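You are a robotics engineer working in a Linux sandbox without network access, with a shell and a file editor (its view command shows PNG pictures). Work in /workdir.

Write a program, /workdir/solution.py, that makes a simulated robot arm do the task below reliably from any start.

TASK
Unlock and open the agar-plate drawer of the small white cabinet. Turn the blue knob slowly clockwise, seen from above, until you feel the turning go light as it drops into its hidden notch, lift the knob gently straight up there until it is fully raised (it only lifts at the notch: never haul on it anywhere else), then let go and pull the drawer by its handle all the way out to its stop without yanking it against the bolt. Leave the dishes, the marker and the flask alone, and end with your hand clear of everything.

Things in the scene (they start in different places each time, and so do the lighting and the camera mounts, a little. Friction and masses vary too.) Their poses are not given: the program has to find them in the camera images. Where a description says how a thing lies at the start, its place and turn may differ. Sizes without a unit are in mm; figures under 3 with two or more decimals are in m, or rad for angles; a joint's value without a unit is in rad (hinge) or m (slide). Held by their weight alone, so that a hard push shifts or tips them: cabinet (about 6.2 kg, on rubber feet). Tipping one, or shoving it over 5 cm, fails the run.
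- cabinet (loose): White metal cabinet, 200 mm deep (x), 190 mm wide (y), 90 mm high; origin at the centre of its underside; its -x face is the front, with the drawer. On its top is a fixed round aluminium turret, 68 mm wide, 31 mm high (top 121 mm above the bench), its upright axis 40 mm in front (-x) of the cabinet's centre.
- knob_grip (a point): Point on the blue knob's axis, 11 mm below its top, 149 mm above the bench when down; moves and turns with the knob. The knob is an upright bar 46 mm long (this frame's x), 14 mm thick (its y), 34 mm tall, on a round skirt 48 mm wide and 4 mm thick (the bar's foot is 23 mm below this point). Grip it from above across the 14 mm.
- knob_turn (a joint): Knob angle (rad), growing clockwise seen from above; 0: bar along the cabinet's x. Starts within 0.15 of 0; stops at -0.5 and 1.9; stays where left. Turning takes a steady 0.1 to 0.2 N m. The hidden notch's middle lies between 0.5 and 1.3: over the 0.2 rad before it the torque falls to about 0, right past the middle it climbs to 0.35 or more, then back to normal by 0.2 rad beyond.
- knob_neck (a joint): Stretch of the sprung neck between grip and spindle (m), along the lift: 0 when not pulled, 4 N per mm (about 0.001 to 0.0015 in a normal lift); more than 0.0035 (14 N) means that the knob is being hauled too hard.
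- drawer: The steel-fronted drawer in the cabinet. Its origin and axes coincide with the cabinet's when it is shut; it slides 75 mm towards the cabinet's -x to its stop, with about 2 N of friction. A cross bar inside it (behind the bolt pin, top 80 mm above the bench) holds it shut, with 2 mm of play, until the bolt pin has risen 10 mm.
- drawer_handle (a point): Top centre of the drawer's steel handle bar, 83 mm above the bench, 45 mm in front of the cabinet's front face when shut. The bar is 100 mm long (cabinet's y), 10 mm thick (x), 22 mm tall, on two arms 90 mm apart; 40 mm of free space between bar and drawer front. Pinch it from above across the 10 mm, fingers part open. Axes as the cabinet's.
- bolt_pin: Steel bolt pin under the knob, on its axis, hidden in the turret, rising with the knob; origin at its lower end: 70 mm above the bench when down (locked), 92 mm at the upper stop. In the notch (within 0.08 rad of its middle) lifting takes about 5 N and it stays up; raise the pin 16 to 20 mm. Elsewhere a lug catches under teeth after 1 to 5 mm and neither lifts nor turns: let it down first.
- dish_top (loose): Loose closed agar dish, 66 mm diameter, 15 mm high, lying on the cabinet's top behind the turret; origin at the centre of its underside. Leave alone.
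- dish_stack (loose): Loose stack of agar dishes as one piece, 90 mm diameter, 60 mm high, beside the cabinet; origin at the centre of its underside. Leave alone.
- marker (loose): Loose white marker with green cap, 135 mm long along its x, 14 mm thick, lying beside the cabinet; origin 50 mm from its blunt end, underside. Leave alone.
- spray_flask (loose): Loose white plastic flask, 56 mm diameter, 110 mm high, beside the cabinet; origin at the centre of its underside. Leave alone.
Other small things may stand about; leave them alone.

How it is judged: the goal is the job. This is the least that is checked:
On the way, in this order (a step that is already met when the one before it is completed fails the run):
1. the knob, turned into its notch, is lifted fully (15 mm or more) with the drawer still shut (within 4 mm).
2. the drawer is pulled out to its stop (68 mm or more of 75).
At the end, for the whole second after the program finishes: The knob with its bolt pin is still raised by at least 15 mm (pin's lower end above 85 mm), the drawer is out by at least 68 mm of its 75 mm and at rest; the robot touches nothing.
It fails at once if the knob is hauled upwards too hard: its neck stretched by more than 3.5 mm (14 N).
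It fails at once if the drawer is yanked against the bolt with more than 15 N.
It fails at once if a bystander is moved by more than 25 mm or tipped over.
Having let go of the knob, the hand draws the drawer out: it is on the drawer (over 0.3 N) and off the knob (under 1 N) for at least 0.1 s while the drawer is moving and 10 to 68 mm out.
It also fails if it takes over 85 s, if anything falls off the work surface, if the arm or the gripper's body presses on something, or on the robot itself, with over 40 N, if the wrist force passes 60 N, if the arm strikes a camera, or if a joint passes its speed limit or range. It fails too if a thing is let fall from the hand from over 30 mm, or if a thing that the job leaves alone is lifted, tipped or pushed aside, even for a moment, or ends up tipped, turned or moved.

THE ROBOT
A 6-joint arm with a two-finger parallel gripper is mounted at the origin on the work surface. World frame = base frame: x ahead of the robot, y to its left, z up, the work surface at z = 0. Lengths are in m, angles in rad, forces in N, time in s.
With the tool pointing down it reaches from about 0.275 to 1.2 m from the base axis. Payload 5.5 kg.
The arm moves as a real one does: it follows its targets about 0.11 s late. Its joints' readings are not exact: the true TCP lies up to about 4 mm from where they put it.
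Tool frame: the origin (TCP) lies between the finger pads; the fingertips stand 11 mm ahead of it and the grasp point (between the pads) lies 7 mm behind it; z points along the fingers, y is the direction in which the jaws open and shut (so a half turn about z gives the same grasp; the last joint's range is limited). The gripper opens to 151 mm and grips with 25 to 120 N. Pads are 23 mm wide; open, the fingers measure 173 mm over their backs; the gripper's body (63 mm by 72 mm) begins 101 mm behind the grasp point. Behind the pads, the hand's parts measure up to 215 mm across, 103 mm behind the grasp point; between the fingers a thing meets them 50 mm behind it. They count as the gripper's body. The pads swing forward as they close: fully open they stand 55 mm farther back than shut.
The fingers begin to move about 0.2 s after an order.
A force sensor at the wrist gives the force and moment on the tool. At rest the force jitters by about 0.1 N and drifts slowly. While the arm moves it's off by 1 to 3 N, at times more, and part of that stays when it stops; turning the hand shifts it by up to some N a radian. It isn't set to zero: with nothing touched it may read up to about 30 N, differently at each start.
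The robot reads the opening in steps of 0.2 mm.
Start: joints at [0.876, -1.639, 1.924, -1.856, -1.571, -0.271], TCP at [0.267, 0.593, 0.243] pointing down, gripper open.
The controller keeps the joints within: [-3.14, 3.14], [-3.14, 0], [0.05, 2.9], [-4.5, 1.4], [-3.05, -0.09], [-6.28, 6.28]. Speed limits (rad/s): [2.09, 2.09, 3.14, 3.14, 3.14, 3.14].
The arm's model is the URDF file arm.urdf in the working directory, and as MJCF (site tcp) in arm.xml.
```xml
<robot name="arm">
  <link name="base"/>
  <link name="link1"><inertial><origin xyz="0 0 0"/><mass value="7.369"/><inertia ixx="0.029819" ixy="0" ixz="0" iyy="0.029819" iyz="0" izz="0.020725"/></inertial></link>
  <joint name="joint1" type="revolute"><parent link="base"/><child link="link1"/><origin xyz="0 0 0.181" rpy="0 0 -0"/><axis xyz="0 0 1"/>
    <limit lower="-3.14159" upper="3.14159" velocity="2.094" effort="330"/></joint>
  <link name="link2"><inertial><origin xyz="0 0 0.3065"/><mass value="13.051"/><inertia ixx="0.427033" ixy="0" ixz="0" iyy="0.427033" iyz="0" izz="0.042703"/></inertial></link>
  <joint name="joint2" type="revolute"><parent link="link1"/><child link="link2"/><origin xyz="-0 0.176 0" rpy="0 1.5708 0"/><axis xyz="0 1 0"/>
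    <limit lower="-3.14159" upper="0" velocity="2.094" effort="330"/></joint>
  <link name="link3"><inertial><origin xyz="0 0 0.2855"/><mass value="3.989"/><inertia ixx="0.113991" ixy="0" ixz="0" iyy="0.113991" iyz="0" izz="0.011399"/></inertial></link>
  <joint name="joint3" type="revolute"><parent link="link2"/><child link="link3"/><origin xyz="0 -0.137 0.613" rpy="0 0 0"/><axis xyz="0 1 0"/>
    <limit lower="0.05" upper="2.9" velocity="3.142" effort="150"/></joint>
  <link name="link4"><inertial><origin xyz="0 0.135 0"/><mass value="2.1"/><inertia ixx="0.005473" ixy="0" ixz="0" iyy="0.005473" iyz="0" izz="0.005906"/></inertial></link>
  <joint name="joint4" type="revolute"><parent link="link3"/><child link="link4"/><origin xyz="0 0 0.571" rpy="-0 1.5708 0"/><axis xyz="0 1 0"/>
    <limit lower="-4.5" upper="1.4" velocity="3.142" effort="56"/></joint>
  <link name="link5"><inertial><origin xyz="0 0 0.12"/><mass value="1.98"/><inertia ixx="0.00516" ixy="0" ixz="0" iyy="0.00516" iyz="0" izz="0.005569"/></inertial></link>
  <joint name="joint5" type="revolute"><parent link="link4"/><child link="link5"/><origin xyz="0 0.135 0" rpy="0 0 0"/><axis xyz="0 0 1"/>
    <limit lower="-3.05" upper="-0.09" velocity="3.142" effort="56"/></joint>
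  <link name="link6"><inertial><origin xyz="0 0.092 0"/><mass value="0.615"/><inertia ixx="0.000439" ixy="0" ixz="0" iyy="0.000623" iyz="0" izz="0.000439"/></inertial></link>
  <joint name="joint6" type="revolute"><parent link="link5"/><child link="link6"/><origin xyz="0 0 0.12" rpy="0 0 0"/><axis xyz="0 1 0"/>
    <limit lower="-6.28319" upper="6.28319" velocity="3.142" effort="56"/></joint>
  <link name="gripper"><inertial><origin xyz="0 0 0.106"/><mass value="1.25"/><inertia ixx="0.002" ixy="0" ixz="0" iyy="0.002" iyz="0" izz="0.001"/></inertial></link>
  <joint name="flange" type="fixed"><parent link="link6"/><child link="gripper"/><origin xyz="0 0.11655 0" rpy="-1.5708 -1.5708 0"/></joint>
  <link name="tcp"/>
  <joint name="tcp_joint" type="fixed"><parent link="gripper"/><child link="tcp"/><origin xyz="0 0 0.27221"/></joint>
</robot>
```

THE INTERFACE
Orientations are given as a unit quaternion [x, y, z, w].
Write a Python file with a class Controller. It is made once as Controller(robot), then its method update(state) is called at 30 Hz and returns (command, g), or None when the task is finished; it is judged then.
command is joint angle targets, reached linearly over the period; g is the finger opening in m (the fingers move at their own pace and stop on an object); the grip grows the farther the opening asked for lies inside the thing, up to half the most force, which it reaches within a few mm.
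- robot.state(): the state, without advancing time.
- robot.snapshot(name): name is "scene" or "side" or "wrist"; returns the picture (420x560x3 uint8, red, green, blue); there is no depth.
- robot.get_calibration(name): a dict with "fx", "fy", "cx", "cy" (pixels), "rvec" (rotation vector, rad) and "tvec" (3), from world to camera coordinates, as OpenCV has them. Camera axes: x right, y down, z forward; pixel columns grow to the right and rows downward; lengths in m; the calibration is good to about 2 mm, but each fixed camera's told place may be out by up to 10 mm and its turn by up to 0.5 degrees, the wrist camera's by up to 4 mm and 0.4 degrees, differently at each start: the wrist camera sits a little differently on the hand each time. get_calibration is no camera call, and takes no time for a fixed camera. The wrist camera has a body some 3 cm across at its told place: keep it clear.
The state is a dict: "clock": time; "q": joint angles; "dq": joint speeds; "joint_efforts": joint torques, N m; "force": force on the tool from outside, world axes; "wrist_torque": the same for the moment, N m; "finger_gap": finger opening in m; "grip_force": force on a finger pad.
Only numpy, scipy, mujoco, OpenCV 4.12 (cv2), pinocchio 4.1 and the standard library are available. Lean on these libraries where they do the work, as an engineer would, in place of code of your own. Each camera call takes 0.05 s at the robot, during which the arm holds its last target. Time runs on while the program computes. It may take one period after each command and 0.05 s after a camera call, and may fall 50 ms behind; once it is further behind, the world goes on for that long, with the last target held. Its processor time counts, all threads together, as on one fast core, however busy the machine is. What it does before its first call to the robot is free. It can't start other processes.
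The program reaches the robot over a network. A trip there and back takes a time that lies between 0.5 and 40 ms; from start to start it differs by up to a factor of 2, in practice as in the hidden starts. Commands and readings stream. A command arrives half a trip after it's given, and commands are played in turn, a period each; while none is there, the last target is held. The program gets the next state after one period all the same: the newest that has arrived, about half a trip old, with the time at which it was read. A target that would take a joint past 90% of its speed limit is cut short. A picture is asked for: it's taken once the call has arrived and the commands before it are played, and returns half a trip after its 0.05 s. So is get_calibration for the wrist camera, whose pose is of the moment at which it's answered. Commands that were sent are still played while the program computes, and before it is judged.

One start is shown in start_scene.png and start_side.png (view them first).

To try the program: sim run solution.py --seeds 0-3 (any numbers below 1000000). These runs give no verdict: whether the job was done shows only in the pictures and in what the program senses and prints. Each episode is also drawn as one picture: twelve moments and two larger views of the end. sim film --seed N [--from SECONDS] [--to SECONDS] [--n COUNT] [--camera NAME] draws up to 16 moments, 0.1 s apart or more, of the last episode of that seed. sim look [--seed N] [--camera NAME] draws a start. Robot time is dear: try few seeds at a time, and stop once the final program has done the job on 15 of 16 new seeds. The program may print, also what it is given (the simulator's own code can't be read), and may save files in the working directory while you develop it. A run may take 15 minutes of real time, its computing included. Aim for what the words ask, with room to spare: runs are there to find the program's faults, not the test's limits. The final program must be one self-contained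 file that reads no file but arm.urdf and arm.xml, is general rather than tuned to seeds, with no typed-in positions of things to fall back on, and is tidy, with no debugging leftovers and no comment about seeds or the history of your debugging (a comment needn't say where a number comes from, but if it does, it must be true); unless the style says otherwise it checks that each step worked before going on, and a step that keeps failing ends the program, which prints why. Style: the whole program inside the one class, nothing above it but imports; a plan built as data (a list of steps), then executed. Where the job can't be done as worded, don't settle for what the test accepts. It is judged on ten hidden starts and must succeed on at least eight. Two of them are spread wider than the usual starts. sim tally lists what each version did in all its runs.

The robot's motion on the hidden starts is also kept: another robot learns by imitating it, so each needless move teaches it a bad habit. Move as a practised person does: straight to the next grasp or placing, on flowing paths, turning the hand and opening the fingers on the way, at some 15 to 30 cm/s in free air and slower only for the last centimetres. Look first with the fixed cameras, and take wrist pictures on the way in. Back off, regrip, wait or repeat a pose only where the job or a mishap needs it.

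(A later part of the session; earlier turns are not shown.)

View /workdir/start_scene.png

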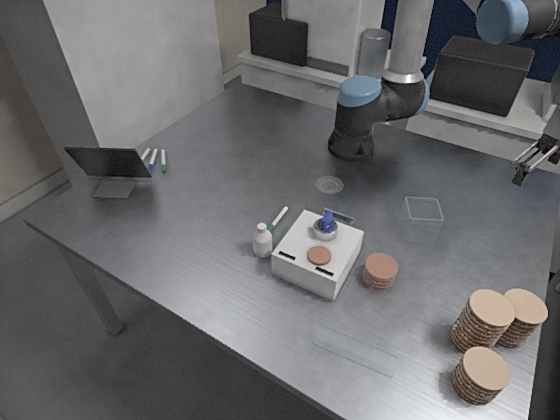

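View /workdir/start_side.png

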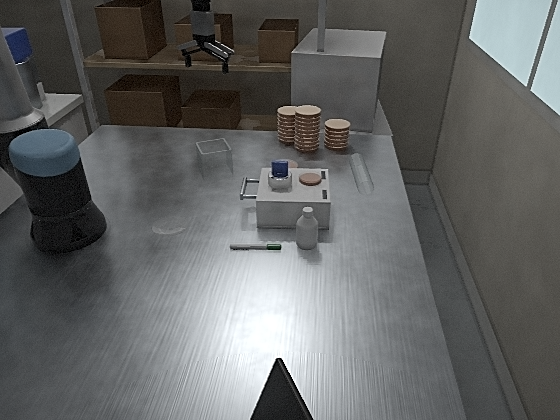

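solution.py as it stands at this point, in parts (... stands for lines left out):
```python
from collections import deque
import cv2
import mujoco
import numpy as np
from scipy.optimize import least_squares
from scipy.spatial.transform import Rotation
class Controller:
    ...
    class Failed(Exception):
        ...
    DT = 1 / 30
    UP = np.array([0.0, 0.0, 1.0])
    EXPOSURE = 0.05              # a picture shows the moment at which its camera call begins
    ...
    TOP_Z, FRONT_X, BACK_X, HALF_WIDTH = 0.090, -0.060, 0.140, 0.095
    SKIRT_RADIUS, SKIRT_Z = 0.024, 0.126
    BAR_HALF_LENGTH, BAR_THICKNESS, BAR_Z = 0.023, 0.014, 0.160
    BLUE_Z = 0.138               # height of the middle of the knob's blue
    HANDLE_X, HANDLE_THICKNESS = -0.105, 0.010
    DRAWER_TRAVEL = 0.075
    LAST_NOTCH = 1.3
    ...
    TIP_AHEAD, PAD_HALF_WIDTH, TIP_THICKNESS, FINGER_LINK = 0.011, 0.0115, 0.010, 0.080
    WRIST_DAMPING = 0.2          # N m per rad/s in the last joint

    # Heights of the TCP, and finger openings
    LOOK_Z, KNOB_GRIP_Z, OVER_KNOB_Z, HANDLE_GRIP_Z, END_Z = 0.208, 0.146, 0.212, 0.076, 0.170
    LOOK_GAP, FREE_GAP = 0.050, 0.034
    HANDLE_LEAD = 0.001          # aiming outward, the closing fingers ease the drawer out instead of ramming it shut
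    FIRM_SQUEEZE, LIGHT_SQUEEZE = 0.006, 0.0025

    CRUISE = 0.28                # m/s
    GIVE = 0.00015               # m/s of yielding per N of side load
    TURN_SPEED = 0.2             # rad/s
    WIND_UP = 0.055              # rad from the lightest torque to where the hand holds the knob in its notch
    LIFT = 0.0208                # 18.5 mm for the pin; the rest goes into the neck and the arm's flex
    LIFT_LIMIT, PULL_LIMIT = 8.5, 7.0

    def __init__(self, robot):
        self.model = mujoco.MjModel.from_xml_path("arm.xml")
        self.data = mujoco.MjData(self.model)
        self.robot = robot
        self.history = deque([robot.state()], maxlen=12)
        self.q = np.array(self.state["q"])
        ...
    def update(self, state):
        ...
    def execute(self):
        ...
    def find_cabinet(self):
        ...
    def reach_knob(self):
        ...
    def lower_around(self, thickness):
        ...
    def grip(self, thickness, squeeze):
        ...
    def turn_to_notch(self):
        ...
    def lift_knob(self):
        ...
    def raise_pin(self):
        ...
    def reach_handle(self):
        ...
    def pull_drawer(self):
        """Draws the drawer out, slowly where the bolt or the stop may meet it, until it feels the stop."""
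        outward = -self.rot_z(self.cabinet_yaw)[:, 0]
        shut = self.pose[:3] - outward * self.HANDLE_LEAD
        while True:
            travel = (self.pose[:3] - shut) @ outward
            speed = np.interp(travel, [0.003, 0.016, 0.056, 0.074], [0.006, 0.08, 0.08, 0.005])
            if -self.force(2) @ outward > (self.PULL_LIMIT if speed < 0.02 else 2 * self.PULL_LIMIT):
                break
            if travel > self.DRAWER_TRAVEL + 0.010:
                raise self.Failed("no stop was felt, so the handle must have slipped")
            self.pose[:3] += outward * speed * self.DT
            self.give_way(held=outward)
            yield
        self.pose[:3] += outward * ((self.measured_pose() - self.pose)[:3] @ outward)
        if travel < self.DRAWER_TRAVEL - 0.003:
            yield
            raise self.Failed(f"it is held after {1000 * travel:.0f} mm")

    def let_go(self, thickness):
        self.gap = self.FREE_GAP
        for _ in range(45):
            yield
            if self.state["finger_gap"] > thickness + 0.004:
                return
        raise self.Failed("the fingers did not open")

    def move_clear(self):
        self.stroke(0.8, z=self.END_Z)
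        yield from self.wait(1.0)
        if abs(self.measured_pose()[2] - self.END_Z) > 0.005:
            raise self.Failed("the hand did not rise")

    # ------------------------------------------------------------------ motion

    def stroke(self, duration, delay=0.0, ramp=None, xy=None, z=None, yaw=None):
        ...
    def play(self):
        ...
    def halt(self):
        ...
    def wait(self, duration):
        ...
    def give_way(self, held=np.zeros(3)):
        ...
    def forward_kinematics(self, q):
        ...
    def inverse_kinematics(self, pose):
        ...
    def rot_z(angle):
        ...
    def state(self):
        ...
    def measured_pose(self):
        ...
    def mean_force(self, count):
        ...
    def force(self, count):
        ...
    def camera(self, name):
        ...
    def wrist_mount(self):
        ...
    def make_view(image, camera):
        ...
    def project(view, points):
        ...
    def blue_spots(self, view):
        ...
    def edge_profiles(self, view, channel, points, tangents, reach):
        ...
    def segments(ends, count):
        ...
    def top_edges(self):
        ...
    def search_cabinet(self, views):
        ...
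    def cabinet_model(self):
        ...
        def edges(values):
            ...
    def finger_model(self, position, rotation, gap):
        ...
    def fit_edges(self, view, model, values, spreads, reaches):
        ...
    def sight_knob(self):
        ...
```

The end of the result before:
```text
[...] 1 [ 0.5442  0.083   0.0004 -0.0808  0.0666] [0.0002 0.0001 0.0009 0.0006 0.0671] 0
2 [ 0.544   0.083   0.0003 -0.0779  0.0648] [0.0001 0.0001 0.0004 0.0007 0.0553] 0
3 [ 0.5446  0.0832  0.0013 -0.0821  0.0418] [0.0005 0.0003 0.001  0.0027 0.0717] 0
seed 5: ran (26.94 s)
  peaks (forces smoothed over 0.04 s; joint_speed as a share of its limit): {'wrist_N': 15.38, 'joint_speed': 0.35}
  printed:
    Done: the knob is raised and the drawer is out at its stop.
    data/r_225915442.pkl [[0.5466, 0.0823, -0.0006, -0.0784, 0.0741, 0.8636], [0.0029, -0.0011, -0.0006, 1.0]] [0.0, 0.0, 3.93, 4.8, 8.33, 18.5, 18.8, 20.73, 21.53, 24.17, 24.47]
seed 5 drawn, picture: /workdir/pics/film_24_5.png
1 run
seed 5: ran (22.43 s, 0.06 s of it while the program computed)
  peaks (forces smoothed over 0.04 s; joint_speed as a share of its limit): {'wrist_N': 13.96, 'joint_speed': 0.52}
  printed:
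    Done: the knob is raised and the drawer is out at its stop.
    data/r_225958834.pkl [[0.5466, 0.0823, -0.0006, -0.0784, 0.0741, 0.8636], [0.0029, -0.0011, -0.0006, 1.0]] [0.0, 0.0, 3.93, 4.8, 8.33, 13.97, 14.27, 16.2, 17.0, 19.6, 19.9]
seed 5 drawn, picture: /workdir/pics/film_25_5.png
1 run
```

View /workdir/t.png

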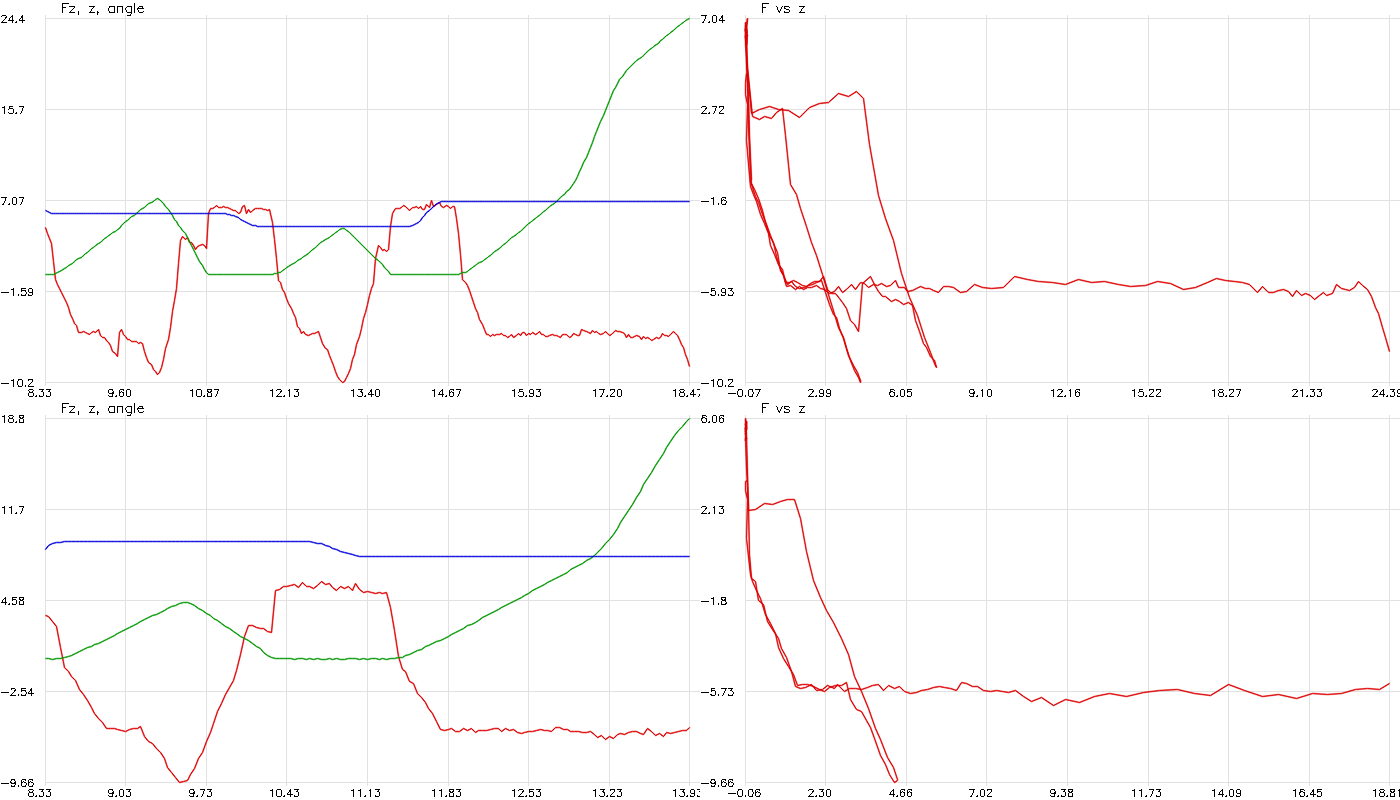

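```bash
cd /workdir; python - <<'E'
s=open('solution.py').read()
def rep(a,b):
    global s
    assert s.count(a)==1,a
    s=s.replace(a,b)
rep("# 18.5 mm for the pin; the rest goes into the neck and the arm's flex","# about 19 mm for the pin; the rest goes into the neck and the arm's flex")
rep("    LIFT_LIMIT, PULL_LIMIT = 8.5, 7.0\n","    LIFT_LIMIT, PULL_LIMIT = 8.5, 7.0    # N at which the knob counts as caught, the drawer as stopped\n")
rep("    CRUISE = 0.28 ","    # Pace and feel\n    CRUISE = 0.28 ")
rep("    FIRM_SQUEEZE, LIGHT_SQUEEZE = 0.006, 0.0025\n","    FIRM_SQUEEZE, LIGHT_SQUEEZE = 0.006, 0.0025    # how far inside the thing the fingers are sent\n")
rep("# m/s of yielding per N of side load","# m/s of yielding per N of load")
rep('''    def let_go(self, thickness):
''','''    def let_go(self, thickness):
        """Opens the fingers and goes on as soon as they are off the bar."""
''')
rep('''    def move_clear(self):
''','''    def move_clear(self):
        """Rises straight up from the handle."""
''')
rep('''            self.give_way(held=outward)
            yield
''','''            self.give_way(held=outward)
            yield
        # The target leads the hand: taking it back to the hand ends the pull at once.
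''')
open('solution.py','w').write(s)
E
sed -n 1,260p solution.py; sim run solution.py --seeds 100-107
```

```text
from collections import deque

import cv2
import mujoco
import numpy as np
from scipy.optimize import least_squares
from scipy.spatial.transform import Rotation


class Controller:
    """Unlocks the cabinet with its knob and draws the drawer out.

    The hand always points down, so its pose is (x, y, z, yaw). Each step of the plan is a generator
    that yields once per control period and raises Failed if it did not work. Free moves are sums of
    overlapping smooth strokes, which rounds their corners and lets a picture correct them under way.
    The cabinet frame used here has its origin on the bench under the knob's axis.
    """

    class Failed(Exception):
        """A step did not work; the message says why."""

    DT = 1 / 30
    UP = np.array([0.0, 0.0, 1.0])
    EXPOSURE = 0.05              # a picture shows the moment at which its camera call begins

    # Cabinet
    TOP_Z, FRONT_X, BACK_X, HALF_WIDTH = 0.090, -0.060, 0.140, 0.095
    SKIRT_RADIUS, SKIRT_Z = 0.024, 0.126
    BAR_HALF_LENGTH, BAR_THICKNESS, BAR_Z = 0.023, 0.014, 0.160
    BLUE_Z = 0.138               # height of the middle of the knob's blue
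    HANDLE_X, HANDLE_THICKNESS = -0.105, 0.010
    DRAWER_TRAVEL = 0.075
    LAST_NOTCH = 1.3

    # Hand
    TIP_AHEAD, PAD_HALF_WIDTH, TIP_THICKNESS, FINGER_LINK = 0.011, 0.0115, 0.010, 0.080
    WRIST_DAMPING = 0.2          # N m per rad/s in the last joint

    # Heights of the TCP, and finger openings
    LOOK_Z, KNOB_GRIP_Z, OVER_KNOB_Z, HANDLE_GRIP_Z, END_Z = 0.208, 0.146, 0.212, 0.076, 0.170
    LOOK_GAP, FREE_GAP = 0.050, 0.034
    HANDLE_LEAD = 0.001          # aiming outward, the closing fingers ease the drawer out instead of ramming it shut
    FIRM_SQUEEZE, LIGHT_SQUEEZE = 0.006, 0.0025    # how far inside the thing the fingers are sent

    # Pace and feel
    CRUISE = 0.28                # m/s
    GIVE = 0.00015               # m/s of yielding per N of load
    TURN_SPEED = 0.2             # rad/s
    WIND_UP = 0.055              # rad from the lightest torque to where the hand holds the knob in its notch
    LIFT = 0.0208                # about 19 mm for the pin; the rest goes into the neck and the arm's flex
    LIFT_LIMIT, PULL_LIMIT = 8.5, 7.0    # N at which the knob counts as caught, the drawer as stopped

    def __init__(self, robot):
        self.model = mujoco.MjModel.from_xml_path("arm.xml")
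        self.data = mujoco.MjData(self.model)
        self.robot = robot
        self.history = deque([robot.state()], maxlen=12)
        self.q = np.array(self.state["q"])
        self.pose = self.measured_pose()
        self.gap = self.state["finger_gap"]
        self.queue = np.zeros((0, 4))    # pose increments still to be played, one row per period
        self.force_zero = np.zeros(3)
        self.mount = None                # wrist camera in the tool frame
        self.axis = None                 # (x, y, height error) of the knob's axis
        self.cabinet_yaw = None
        self.knob_angle = 0.0

        self.plan = [
            ("find the cabinet", self.find_cabinet, ()),
            ("reach for the knob", self.reach_knob, ()),
            ("grip the knob", self.grip, (self.BAR_THICKNESS, self.FIRM_SQUEEZE)),
            ("turn to the notch", self.turn_to_notch, ()),
            ("lift the knob", self.lift_knob, ()),
            ("let go of the knob", self.let_go, (self.BAR_THICKNESS,)),
            ("reach for the handle", self.reach_handle, ()),
            ("grip the handle", self.grip, (self.HANDLE_THICKNESS, self.LIGHT_SQUEEZE)),
            ("pull the drawer", self.pull_drawer, ()),
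            ("let go of the handle", self.let_go, (self.HANDLE_THICKNESS,)),
            ("move clear", self.move_clear, ()),
        ]
        self.execution = self.execute()

    def update(self, state):
        self.history.append(state)
        if next(self.execution, "finished") == "finished":
            return None
        if len(self.queue):
            self.pose += self.queue[0]
            self.queue = self.queue[1:]
        self.q = self.inverse_kinematics(self.pose)
        return self.q, self.gap

    def execute(self):
        for name, step, arguments in self.plan:
            try:
                yield from step(*arguments)
            except self.Failed as reason:
                print(f"Stopped: could not {name}: {reason}.")
                return
        print("Done: the knob is raised and the drawer is out at its stop.")

    # ------------------------------------------------------------------ steps

    def find_cabinet(self):
        """Finds the knob and the cabinet's heading with the two fixed cameras."""
        self.mount = self.wrist_mount()
        for _ in range(3):
            views = [self.make_view(self.robot.snapshot(name), self.camera(name)) for name in ("scene", "side")]
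            found = self.search_cabinet(views)
            if found:
                self.axis, self.cabinet_yaw = found
                return
            yield
        raise self.Failed("the fixed cameras show no blue knob on a cabinet")

    def reach_knob(self):
        """Sweeps over to the knob and down around its bar, aimed by a wrist picture on the way."""
        duration = np.linalg.norm(self.axis[:2] - self.pose[:2]) / self.CRUISE + 0.7
        self.gap = self.LOOK_GAP
        self.stroke(duration, ramp=0.7, xy=self.axis[:2], yaw=self.cabinet_yaw)
        self.stroke(1.2, delay=duration - 0.6, z=self.LOOK_Z)
        yield from self.wait(duration - 0.15)
        for _ in range(3):
            if (yield from self.sight_knob()):
                break
            yield from self.play()
        else:
            raise self.Failed("the wrist pictures do not match the cabinet")
        self.stroke(0.6, xy=self.axis[:2], yaw=self.cabinet_yaw - self.knob_angle)
        self.stroke(1.0, z=self.KNOB_GRIP_Z + self.axis[2])
        yield from self.lower_around(self.BAR_THICKNESS)

    def lower_around(self, thickness):
        """Plays the queued descent, narrowing the fingers for its end and watching for a knock."""
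        self.force_zero = self.mean_force(8)
        while len(self.queue):
            if len(self.queue) * self.DT < 0.45:
                self.gap = thickness + 0.010
            if self.force(2)[2] > 10:
                self.halt()
                self.stroke(0.5, z=self.pose[2] + 0.02)
                yield from self.play()
                raise self.Failed("the fingers landed on something")
            yield

    def grip(self, thickness, squeeze):
        """Closes gently, yielding so that the hand centres itself on the bar."""
        for _ in range(60):
            self.gap = max(self.gap - 0.025 * self.DT, thickness - squeeze)
            if self.state["finger_gap"] > thickness + 0.006:
                self.force_zero = self.mean_force(3)
            self.give_way()
            yield
            closed = self.history[-3]["finger_gap"] - self.state["finger_gap"] < 0.0003
            if closed and self.state["grip_force"] > 12 and np.linalg.norm(self.force(2)) < 6:
                break
        if self.state["grip_force"] < 12 or not -squeeze < self.state["finger_gap"] - thickness < 0.002:
            raise self.Failed(f"the fingers stopped {1000 * self.state['finger_gap']:.0f} mm apart")

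    def turn_to_notch(self):
        """Turns clockwise until the torque has dipped and starts to climb.

        The torque is read from the last joint, at a steady speed: the wrist sensor's moment
        drifts too much as the hand turns.
        """
        recent = deque(maxlen=2)
        speed, normal, lightest, lightest_yaw = 0.0, 0.0, np.inf, None
        cruising = 0
        while self.cabinet_yaw - self.pose[3] < self.LAST_NOTCH + 0.25:
            speed = min(speed + 0.7 * self.DT, self.TURN_SPEED)
            self.pose[3] -= speed * self.DT
            self.give_way(held=self.UP)
            yield
            steady = abs(self.state["dq"][5] - self.TURN_SPEED) < 0.006
            cruising = cruising + 1 if steady else 0
            if cruising < 3:
                continue
            recent.append(self.state["joint_efforts"][5] - self.WRIST_DAMPING * self.TURN_SPEED)
            torque = np.mean(recent)
            if torque > 0.9:
                raise self.Failed("the knob is stuck")
            if torque < min(lightest, normal / 2):
                lightest, lightest_yaw = torque, self.measured_pose()[3]
            if torque > lightest + 0.03:
                self.stroke(0.1, yaw=lightest_yaw - self.WIND_UP)
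                yield from self.wait(0.2)
                return
            normal = max(normal, torque)
        raise self.Failed("the turning never went light")

    def lift_knob(self):
        """Lifts at the notch; if the lug catches, lets the knob down and tries just beside that angle."""
        height, yaw = self.pose[2:]
        for offset in (0.0, 0.12, -0.12):
            if offset:
                self.stroke(0.6, yaw=yaw + offset)
                yield from self.wait(0.8)
            if (yield from self.raise_pin()):
                return
            self.stroke(0.8, ramp=0.05, z=height)
            yield from self.wait(1.0)
        raise self.Failed("it catches on the teeth at and around the notch")

    def raise_pin(self):
        """Rises, slowly while the lug may still catch; tells whether the pin came all the way up."""
        start = self.pose[2]
        while (rise := self.pose[2] - start) < self.LIFT:
            if -self.force(2)[2] > self.LIFT_LIMIT:
                return False
            self.pose[2] += self.DT * np.interp(rise, [0.008, 0.011, 0.017, 0.021], [0.005, 0.015, 0.015, 0.005])
            self.give_way(held=self.UP)
            yield
        return True

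    def reach_handle(self):
        """Arcs up off the knob and down around the handle, finishing the hand's quarter turn on the way."""
        handle = self.pose[:2] + self.rot_z(self.cabinet_yaw)[:2, 0] * (self.HANDLE_X - self.HANDLE_LEAD)
        self.stroke(0.6, z=self.OVER_KNOB_Z + self.axis[2])
        self.stroke(0.9, delay=0.35, xy=handle)
        self.stroke(1.2, delay=0.35, ramp=0.4, yaw=self.cabinet_yaw - np.pi / 2)
        self.stroke(1.2, delay=0.75, z=self.HANDLE_GRIP_Z + self.axis[2])
        yield from self.wait(0.8)
        yield from self.lower_around(self.HANDLE_THICKNESS)

    def pull_drawer(self):
        """Draws the drawer out, slowly where the bolt or the stop may meet it, until it feels the stop."""
        outward = -self.rot_z(self.cabinet_yaw)[:, 0]
        shut = self.pose[:3] - outward * self.HANDLE_LEAD
        while True:
            travel = (self.pose[:3] - shut) @ outward
            speed = np.interp(travel, [0.003, 0.016, 0.056, 0.074], [0.006, 0.08, 0.08, 0.005])
            if -self.force(2) @ outward > (self.PULL_LIMIT if speed < 0.02 else 2 * self.PULL_LIMIT):
                break
            if travel > self.DRAWER_TRAVEL + 0.010:
                raise self.Failed("no stop was felt, so the handle must have slipped")
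            self.pose[:3] += outward * speed * self.DT
            self.give_way(held=outward)
            yield
        # The target leads the hand: taking it back to the hand ends the pull at once.
        self.pose[:3] += outward * ((self.measured_pose() - self.pose)[:3] @ outward)
        if travel < self.DRAWER_TRAVEL - 0.003:
            yield
            raise self.Failed(f"it is held after {1000 * travel:.0f} mm")

    def let_go(self, thickness):
        """Opens the fingers and goes on as soon as they are off the bar."""
        self.gap = self.FREE_GAP
        for _ in range(45):
            yield
            if self.state["finger_gap"] > thickness + 0.004:
                return
        raise self.Failed("the fingers did not open")

    def move_clear(self):
        """Rises straight up from the handle."""
        self.stroke(0.8, z=self.END_Z)
        yield from self.wait(1.0)
        if abs(self.measured_pose()[2] - self.END_Z) > 0.005:
            raise self.Failed("the hand did not rise")

seed 100: ran (22.36 s)
  peaks (forces smoothed over 0.04 s; joint_speed as a share of its limit): {'wrist_N': 15.28, 'joint_speed': 0.26}
  printed:
    Done: the knob is raised and the drawer is out at its stop.
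seed 101: ran (20.83 s)
  peaks (forces smoothed over 0.04 s; joint_speed as a share of its limit): {'wrist_N': 15.36, 'joint_speed': 0.3}
  printed:
    Done: the knob is raised and the drawer is out at its stop.
seed 102: ran (19.37 s)
  peaks (forces smoothed over 0.04 s; joint_speed as a share of its limit): {'wrist_N': 14.05, 'joint_speed': 0.36}
  printed:
    Done: the knob is raised and the drawer is out at its stop.
seed 103: ran (19.96 s)
  peaks (forces smoothed over 0.04 s; joint_speed as a share of its limit): {'wrist_N': 13.14, 'joint_speed': 0.39}
  printed:
    Done: the knob is raised and the drawer is out at its stop.
seed 104: ran (19.99 s)
  peaks (forces smoothed over 0.04 s; joint_speed as a share of its limit): {'wrist_N': 12.67, 'joint_speed': 0.33}
  printed:
    Done: the knob is raised and the drawer is out at its stop.
seed 105: ran (20.57 s)
  peaks (forces smoothed over 0.04 s; joint_speed as a share of its limit): {'wrist_N': 13.02, 'joint_speed': 0.24}
  printed:
    Done: the knob is raised and the drawer is out at its stop.
seed 106: ran (20.96 s)
  peaks (forces smoothed over 0.04 s; joint_speed as a share of its limit): {'wrist_N': 13.55, 'joint_speed': 0.33}
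  printed:
    Done: the knob is raised and the drawer is out at its stop.
seed 107: ran (23.08 s)
  peaks (forces smoothed over 0.04 s; joint_speed as a share of its limit): {'wrist_N': 14.38, 'joint_speed': 0.26}
  printed:
    Done: the knob is raised and the drawer is out at its stop.
seed 100 drawn, picture: /workdir/pics/film_33_100.png
seed 101 drawn, picture: /workdir/pics/film_33_101.png
seed 102 drawn, picture: /workdir/pics/film_33_102.png
seed 103 drawn, picture: /workdir/pics/film_33_103.png
seed 104 drawn, picture: /workdir/pics/film_33_104.png
seed 105 drawn, picture: /workdir/pics/film_33_105.png
seed 106 drawn, picture: /workdir/pics/film_33_106.png
seed 107 drawn, picture: /workdir/pics/film_33_107.png
8 run
```

```bash
cd /workdir; cat > mont.py <<'E'
import cv2,sys,numpy as np
t=[]
for f in sys.argv[1:]:
    im=cv2.imread(f);a=im[60:200,50:230];b=im[510:650,950:1130]
    l=np.vstack([cv2.resize(x,(220,170)) for x in(a,b)])
    t.append(np.hstack([l,cv2.resize(im[690:1060,0:350],(260,340)),im[760:1100,770:1110]]))
cv2.imwrite('t.png',np.vstack([np.hstack(t[i:i+2]) for i in range(0,len(t),2)]))
E
python mont.py pics/film_33_10*.png
```

View /workdir/t.png

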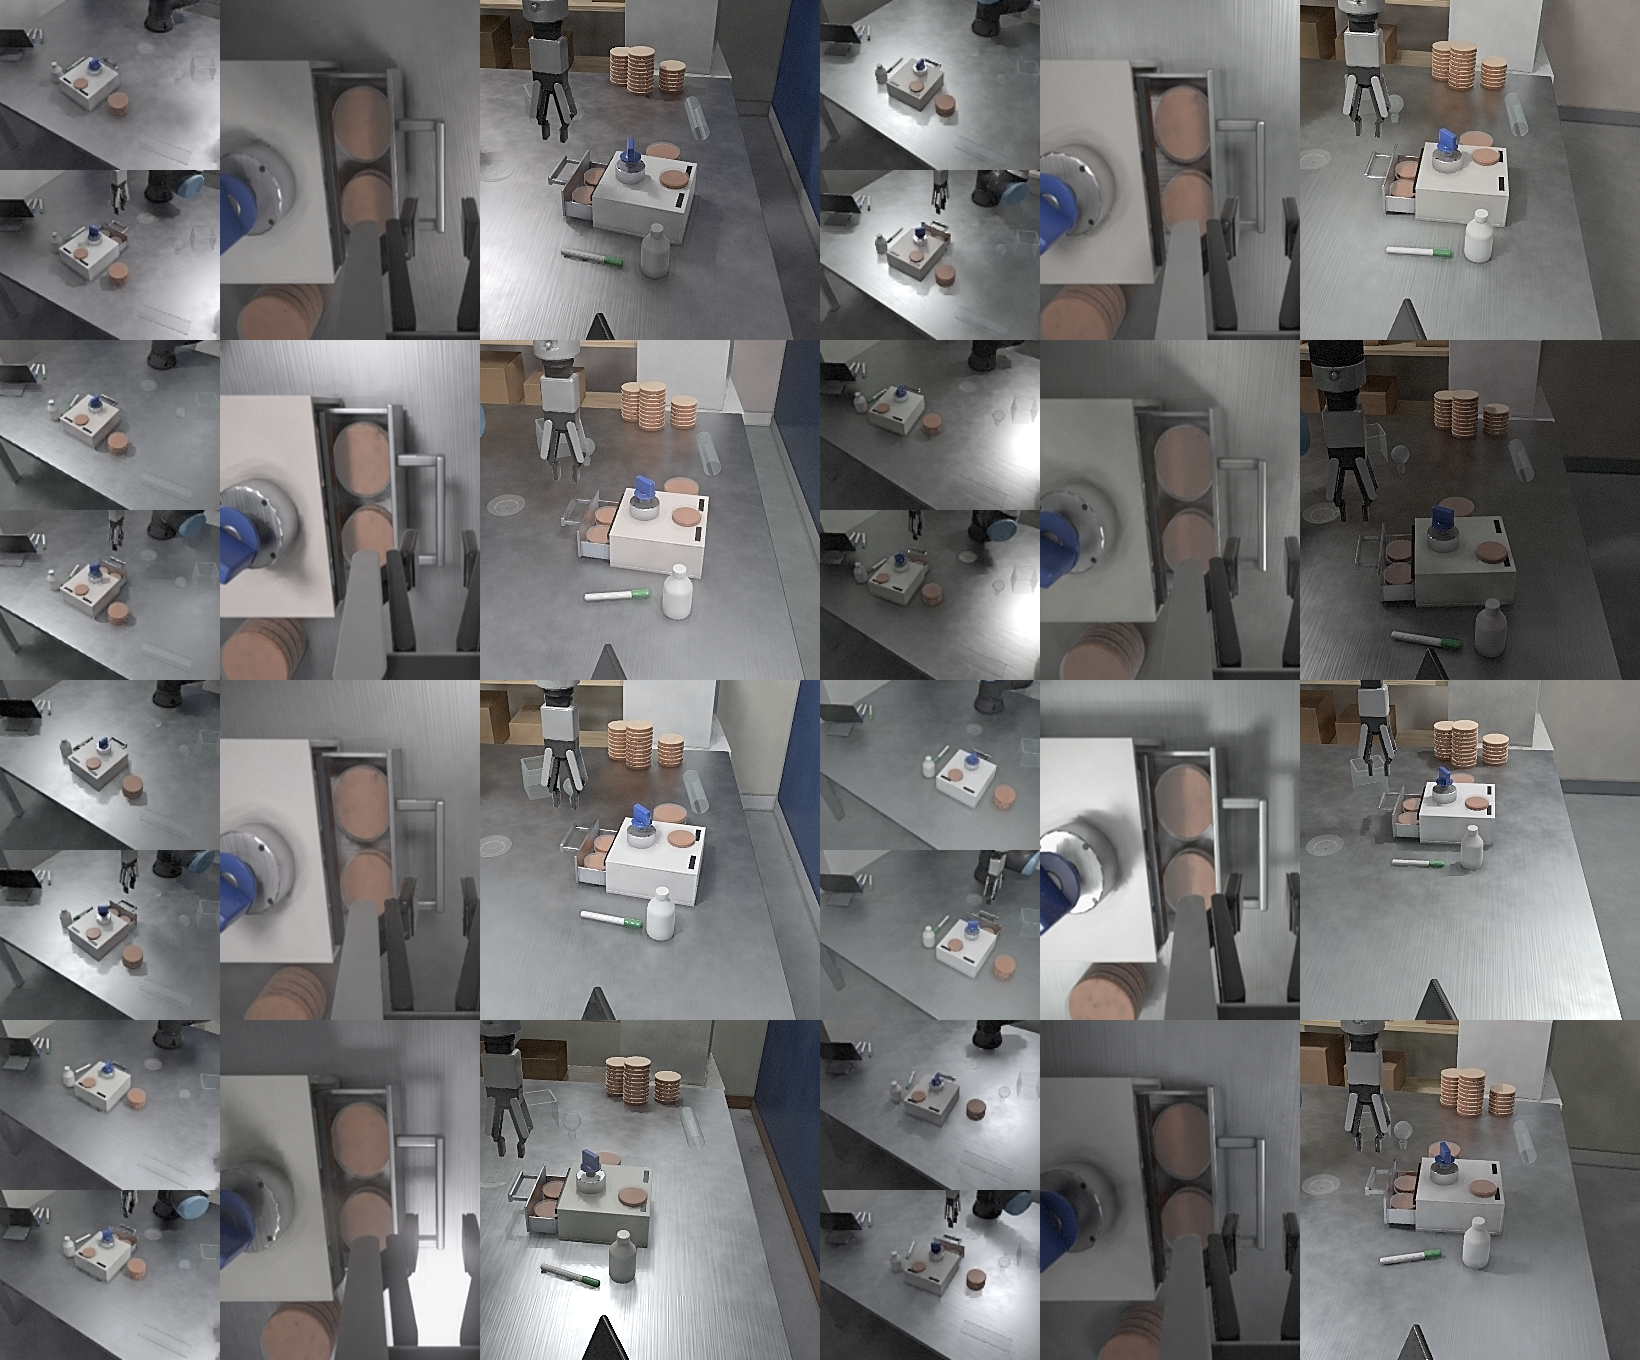

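```bash
cd /workdir; sim run solution.py --seeds 108-115 | grep -v drawn; python mont.py $(ls pics/film_*_{108,109,110,111,112,113,114,115}.png)
cat > h.py <<'E'
import pickle,glob,numpy as np
from solution import Controller as C
c=C.__new__(C)
for f in sorted(glob.glob('data/r_*'))[-5:]:
    d=pickle.load(open(f,'rb'));_,im,cam=d['end'][0];v=c.make_view(im,cam)
    Y=d['log'][-1]['meas'][3];Y0=d['yaw'];sh=np.array(d['fits'][1][:3]);o=d['axis']+c.rot_z(Y-Y0)@sh
    a=np.linspace(np.pi-.7,np.pi+.7,15)+Y0;S=[]
    zs=np.arange(0,.03,.0005)
    for z in zs:
        P=np.c_[.024*np.cos(a),.024*np.sin(a),0*a+.122+z]+o;T=np.c_[-np.sin(a),np.cos(a),0*a]
        S.append(c.edge_profiles(v,'blue',P,T,0)[2].mean())
    print(f,'knob raised by %.1f mm'%(zs[np.argmax(S)]*1e3))
E
python h.py; sim tally | tail -8
```

View /workdir/t.png

```text
seed 108: ran (22.11 s)
  peaks (forces smoothed over 0.04 s; joint_speed as a share of its limit): {'wrist_N': 13.67, 'joint_speed': 0.25}
  printed:
    Done: the knob is raised and the drawer is out at its stop.
seed 109: ran (19.32 s)
  peaks (forces smoothed over 0.04 s; joint_speed as a share of its limit): {'wrist_N': 16.03, 'joint_speed': 0.38}
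  printed:
    Done: the knob is raised and the drawer is out at its stop.
seed 110: ran (22.27 s)
  peaks (forces smoothed over 0.04 s; joint_speed as a share of its limit): {'wrist_N': 12.96, 'joint_speed': 0.27}
  printed:
    Done: the knob is raised and the drawer is out at its stop.
seed 111: ran (20.97 s)
  peaks (forces smoothed over 0.04 s; joint_speed as a share of its limit): {'wrist_N': 12.74, 'joint_speed': 0.29}
  printed:
    Done: the knob is raised and the drawer is out at its stop.
seed 112: ran (20.77 s)
  peaks (forces smoothed over 0.04 s; joint_speed as a share of its limit): {'wrist_N': 15.95, 'joint_speed': 0.32}
  printed:
    Done: the knob is raised and the drawer is out at its stop.
seed 113: ran (19.46 s)
  peaks (forces smoothed over 0.04 s; joint_speed as a share of its limit): {'wrist_N': 11.71, 'joint_speed': 0.34}
  printed:
    Done: the knob is raised and the drawer is out at its stop.
seed 114: ran (22.46 s)
  peaks (forces smoothed over 0.04 s; joint_speed as a share of its limit): {'wrist_N': 12.82, 'joint_speed': 0.27}
  printed:
    Done: the knob is raised and the drawer is out at its stop.
seed 115: ran (21.62 s)
  peaks (forces smoothed over 0.04 s; joint_speed as a share of its limit): {'wrist_N': 12.85, 'joint_speed': 0.3}
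  printed:
    Done: the knob is raised and the drawer is out at its stop.
8 run
data/r_225632104.pkl knob raised by 21.5 mm
data/r_225633686.pkl knob raised by 20.5 mm
data/r_225633995.pkl knob raised by 22.5 mm
data/r_225915442.pkl knob raised by 24.5 mm
data/r_225958834.pkl knob raised by 22.0 mm
version 1, cap.py: 8 runs, on seeds 0-7; peak wrist force 0 N, highest fall 0 mm, largest shift of a thing to be left alone 0 mm
version 2, hov.py: 6 runs, on seeds 0-5; peak wrist force 2 N, highest fall 0 mm, largest shift of a thing to be left alone 0 mm
version 3, dev.py: 3 runs, on seeds 0-2; peak wrist force 8 N, highest fall 0 mm, largest shift of a thing to be left alone 0 mm
version 4, dev.py: 3 runs, on seeds 3-5; peak wrist force 27 N, highest fall 0 mm, largest shift of a thing to be left alone 0 mm
version 5, dev.py: 3 runs, on seeds 5-7; peak wrist force 15 N, highest fall 0 mm, largest shift of a thing to be left alone 0 mm
version 6, devA.py: 1 runs, on seeds 5; peak wrist force 15 N, highest fall 0 mm, largest shift of a thing to be left alone 0 mm
version 7, devB.py: 1 runs, on seeds 5; peak wrist force 14 N, highest fall 0 mm, largest shift of a thing to be left alone 0 mm
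version 8, solution.py as it stands: 16 runs, on seeds 100-115; peak wrist force 16 N, highest fall 0 mm, largest shift of a thing to be left alone 0 mm
```

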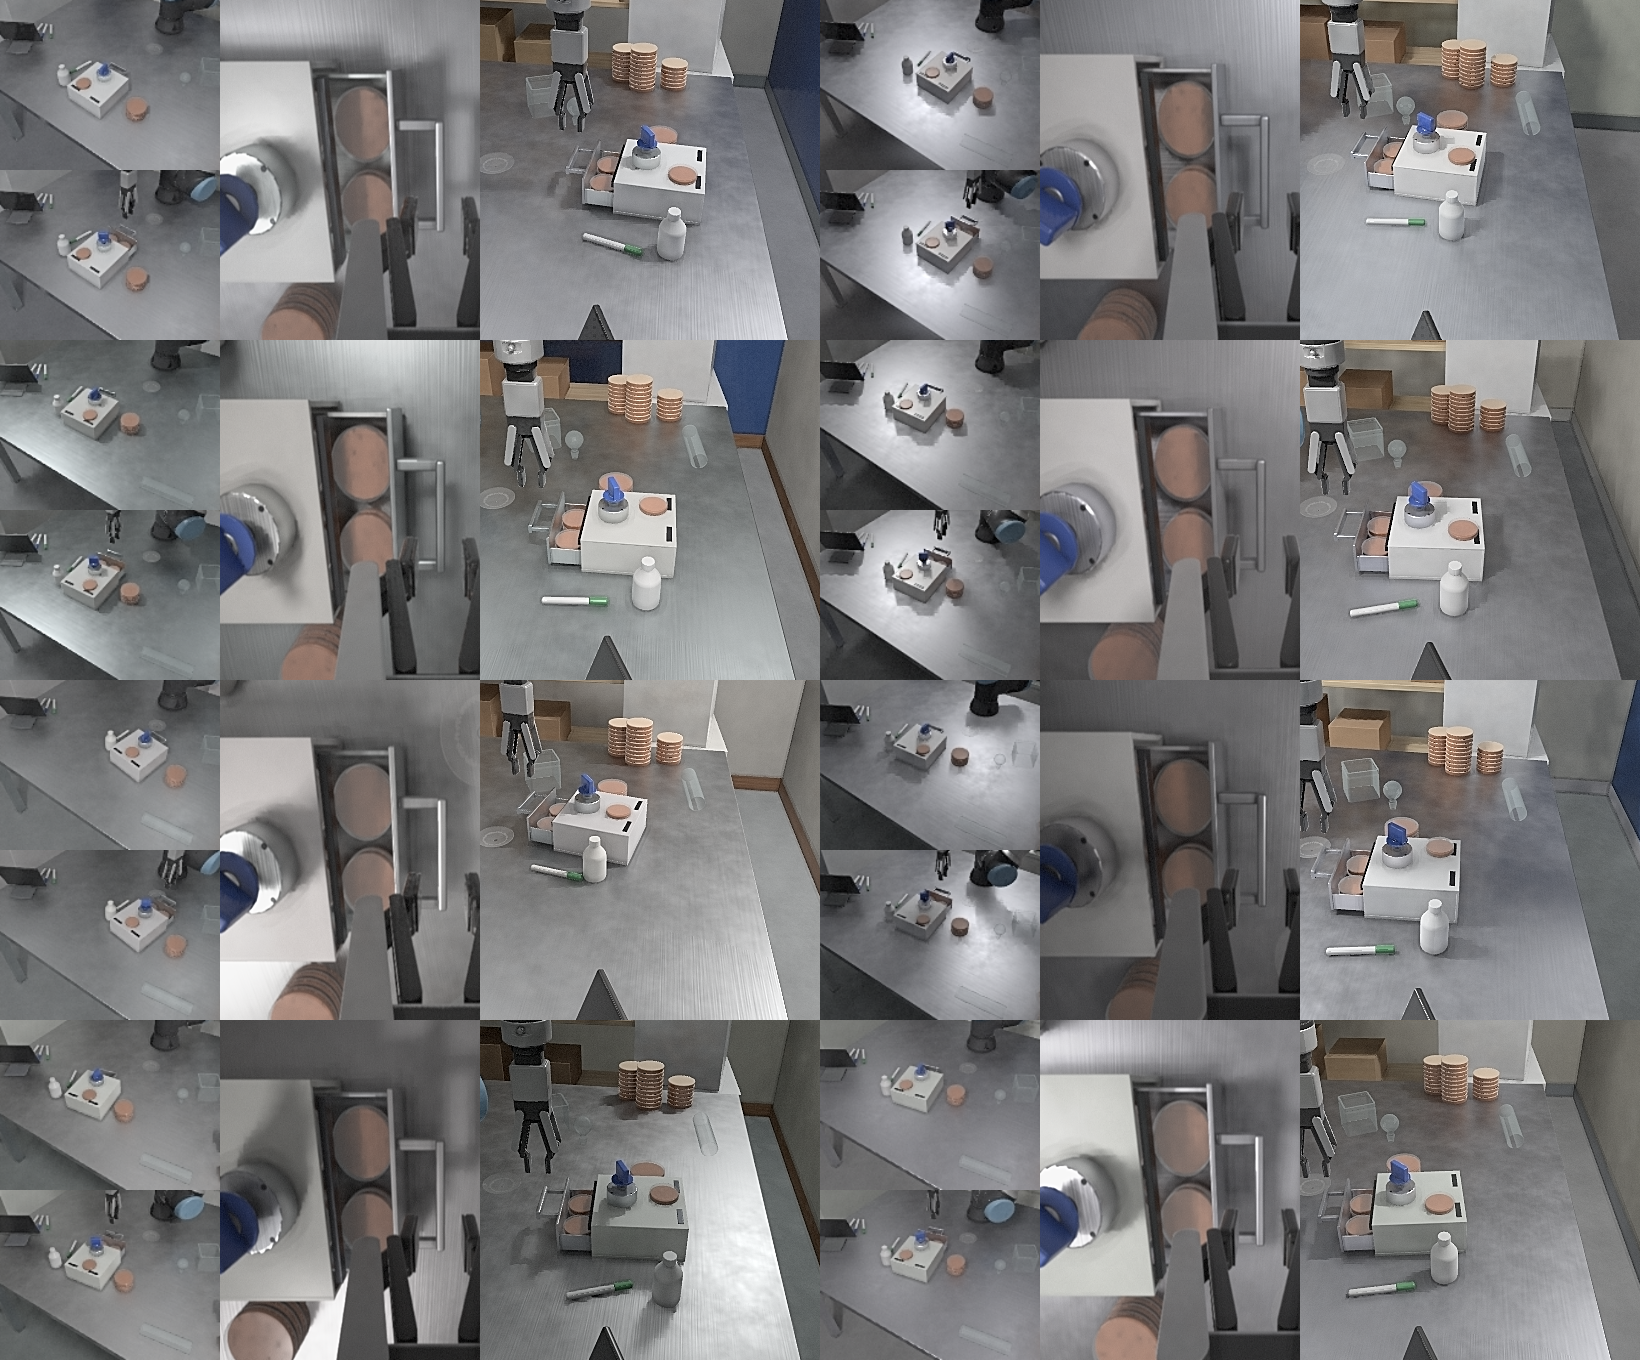

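```bash
cd /workdir; rm -rf data __pycache__ base.py base2.py cap.py hov.py dev.py devA.py devB.py ed.py h.py mont.py off.py off2.py p[2-5].py pl.py plot.py v[1-7].py wrap.txt t.png t2.png; ls; sim tally | tail -1
```

```text
arm.urdf
arm.xml
pics
solution.py
start_scene.png
start_side.png
version 8, solution.py as it stands: 16 runs, on seeds 100-115; peak wrist force 16 N, highest fall 0 mm, largest shift of a thing to be left alone 0 mm
```

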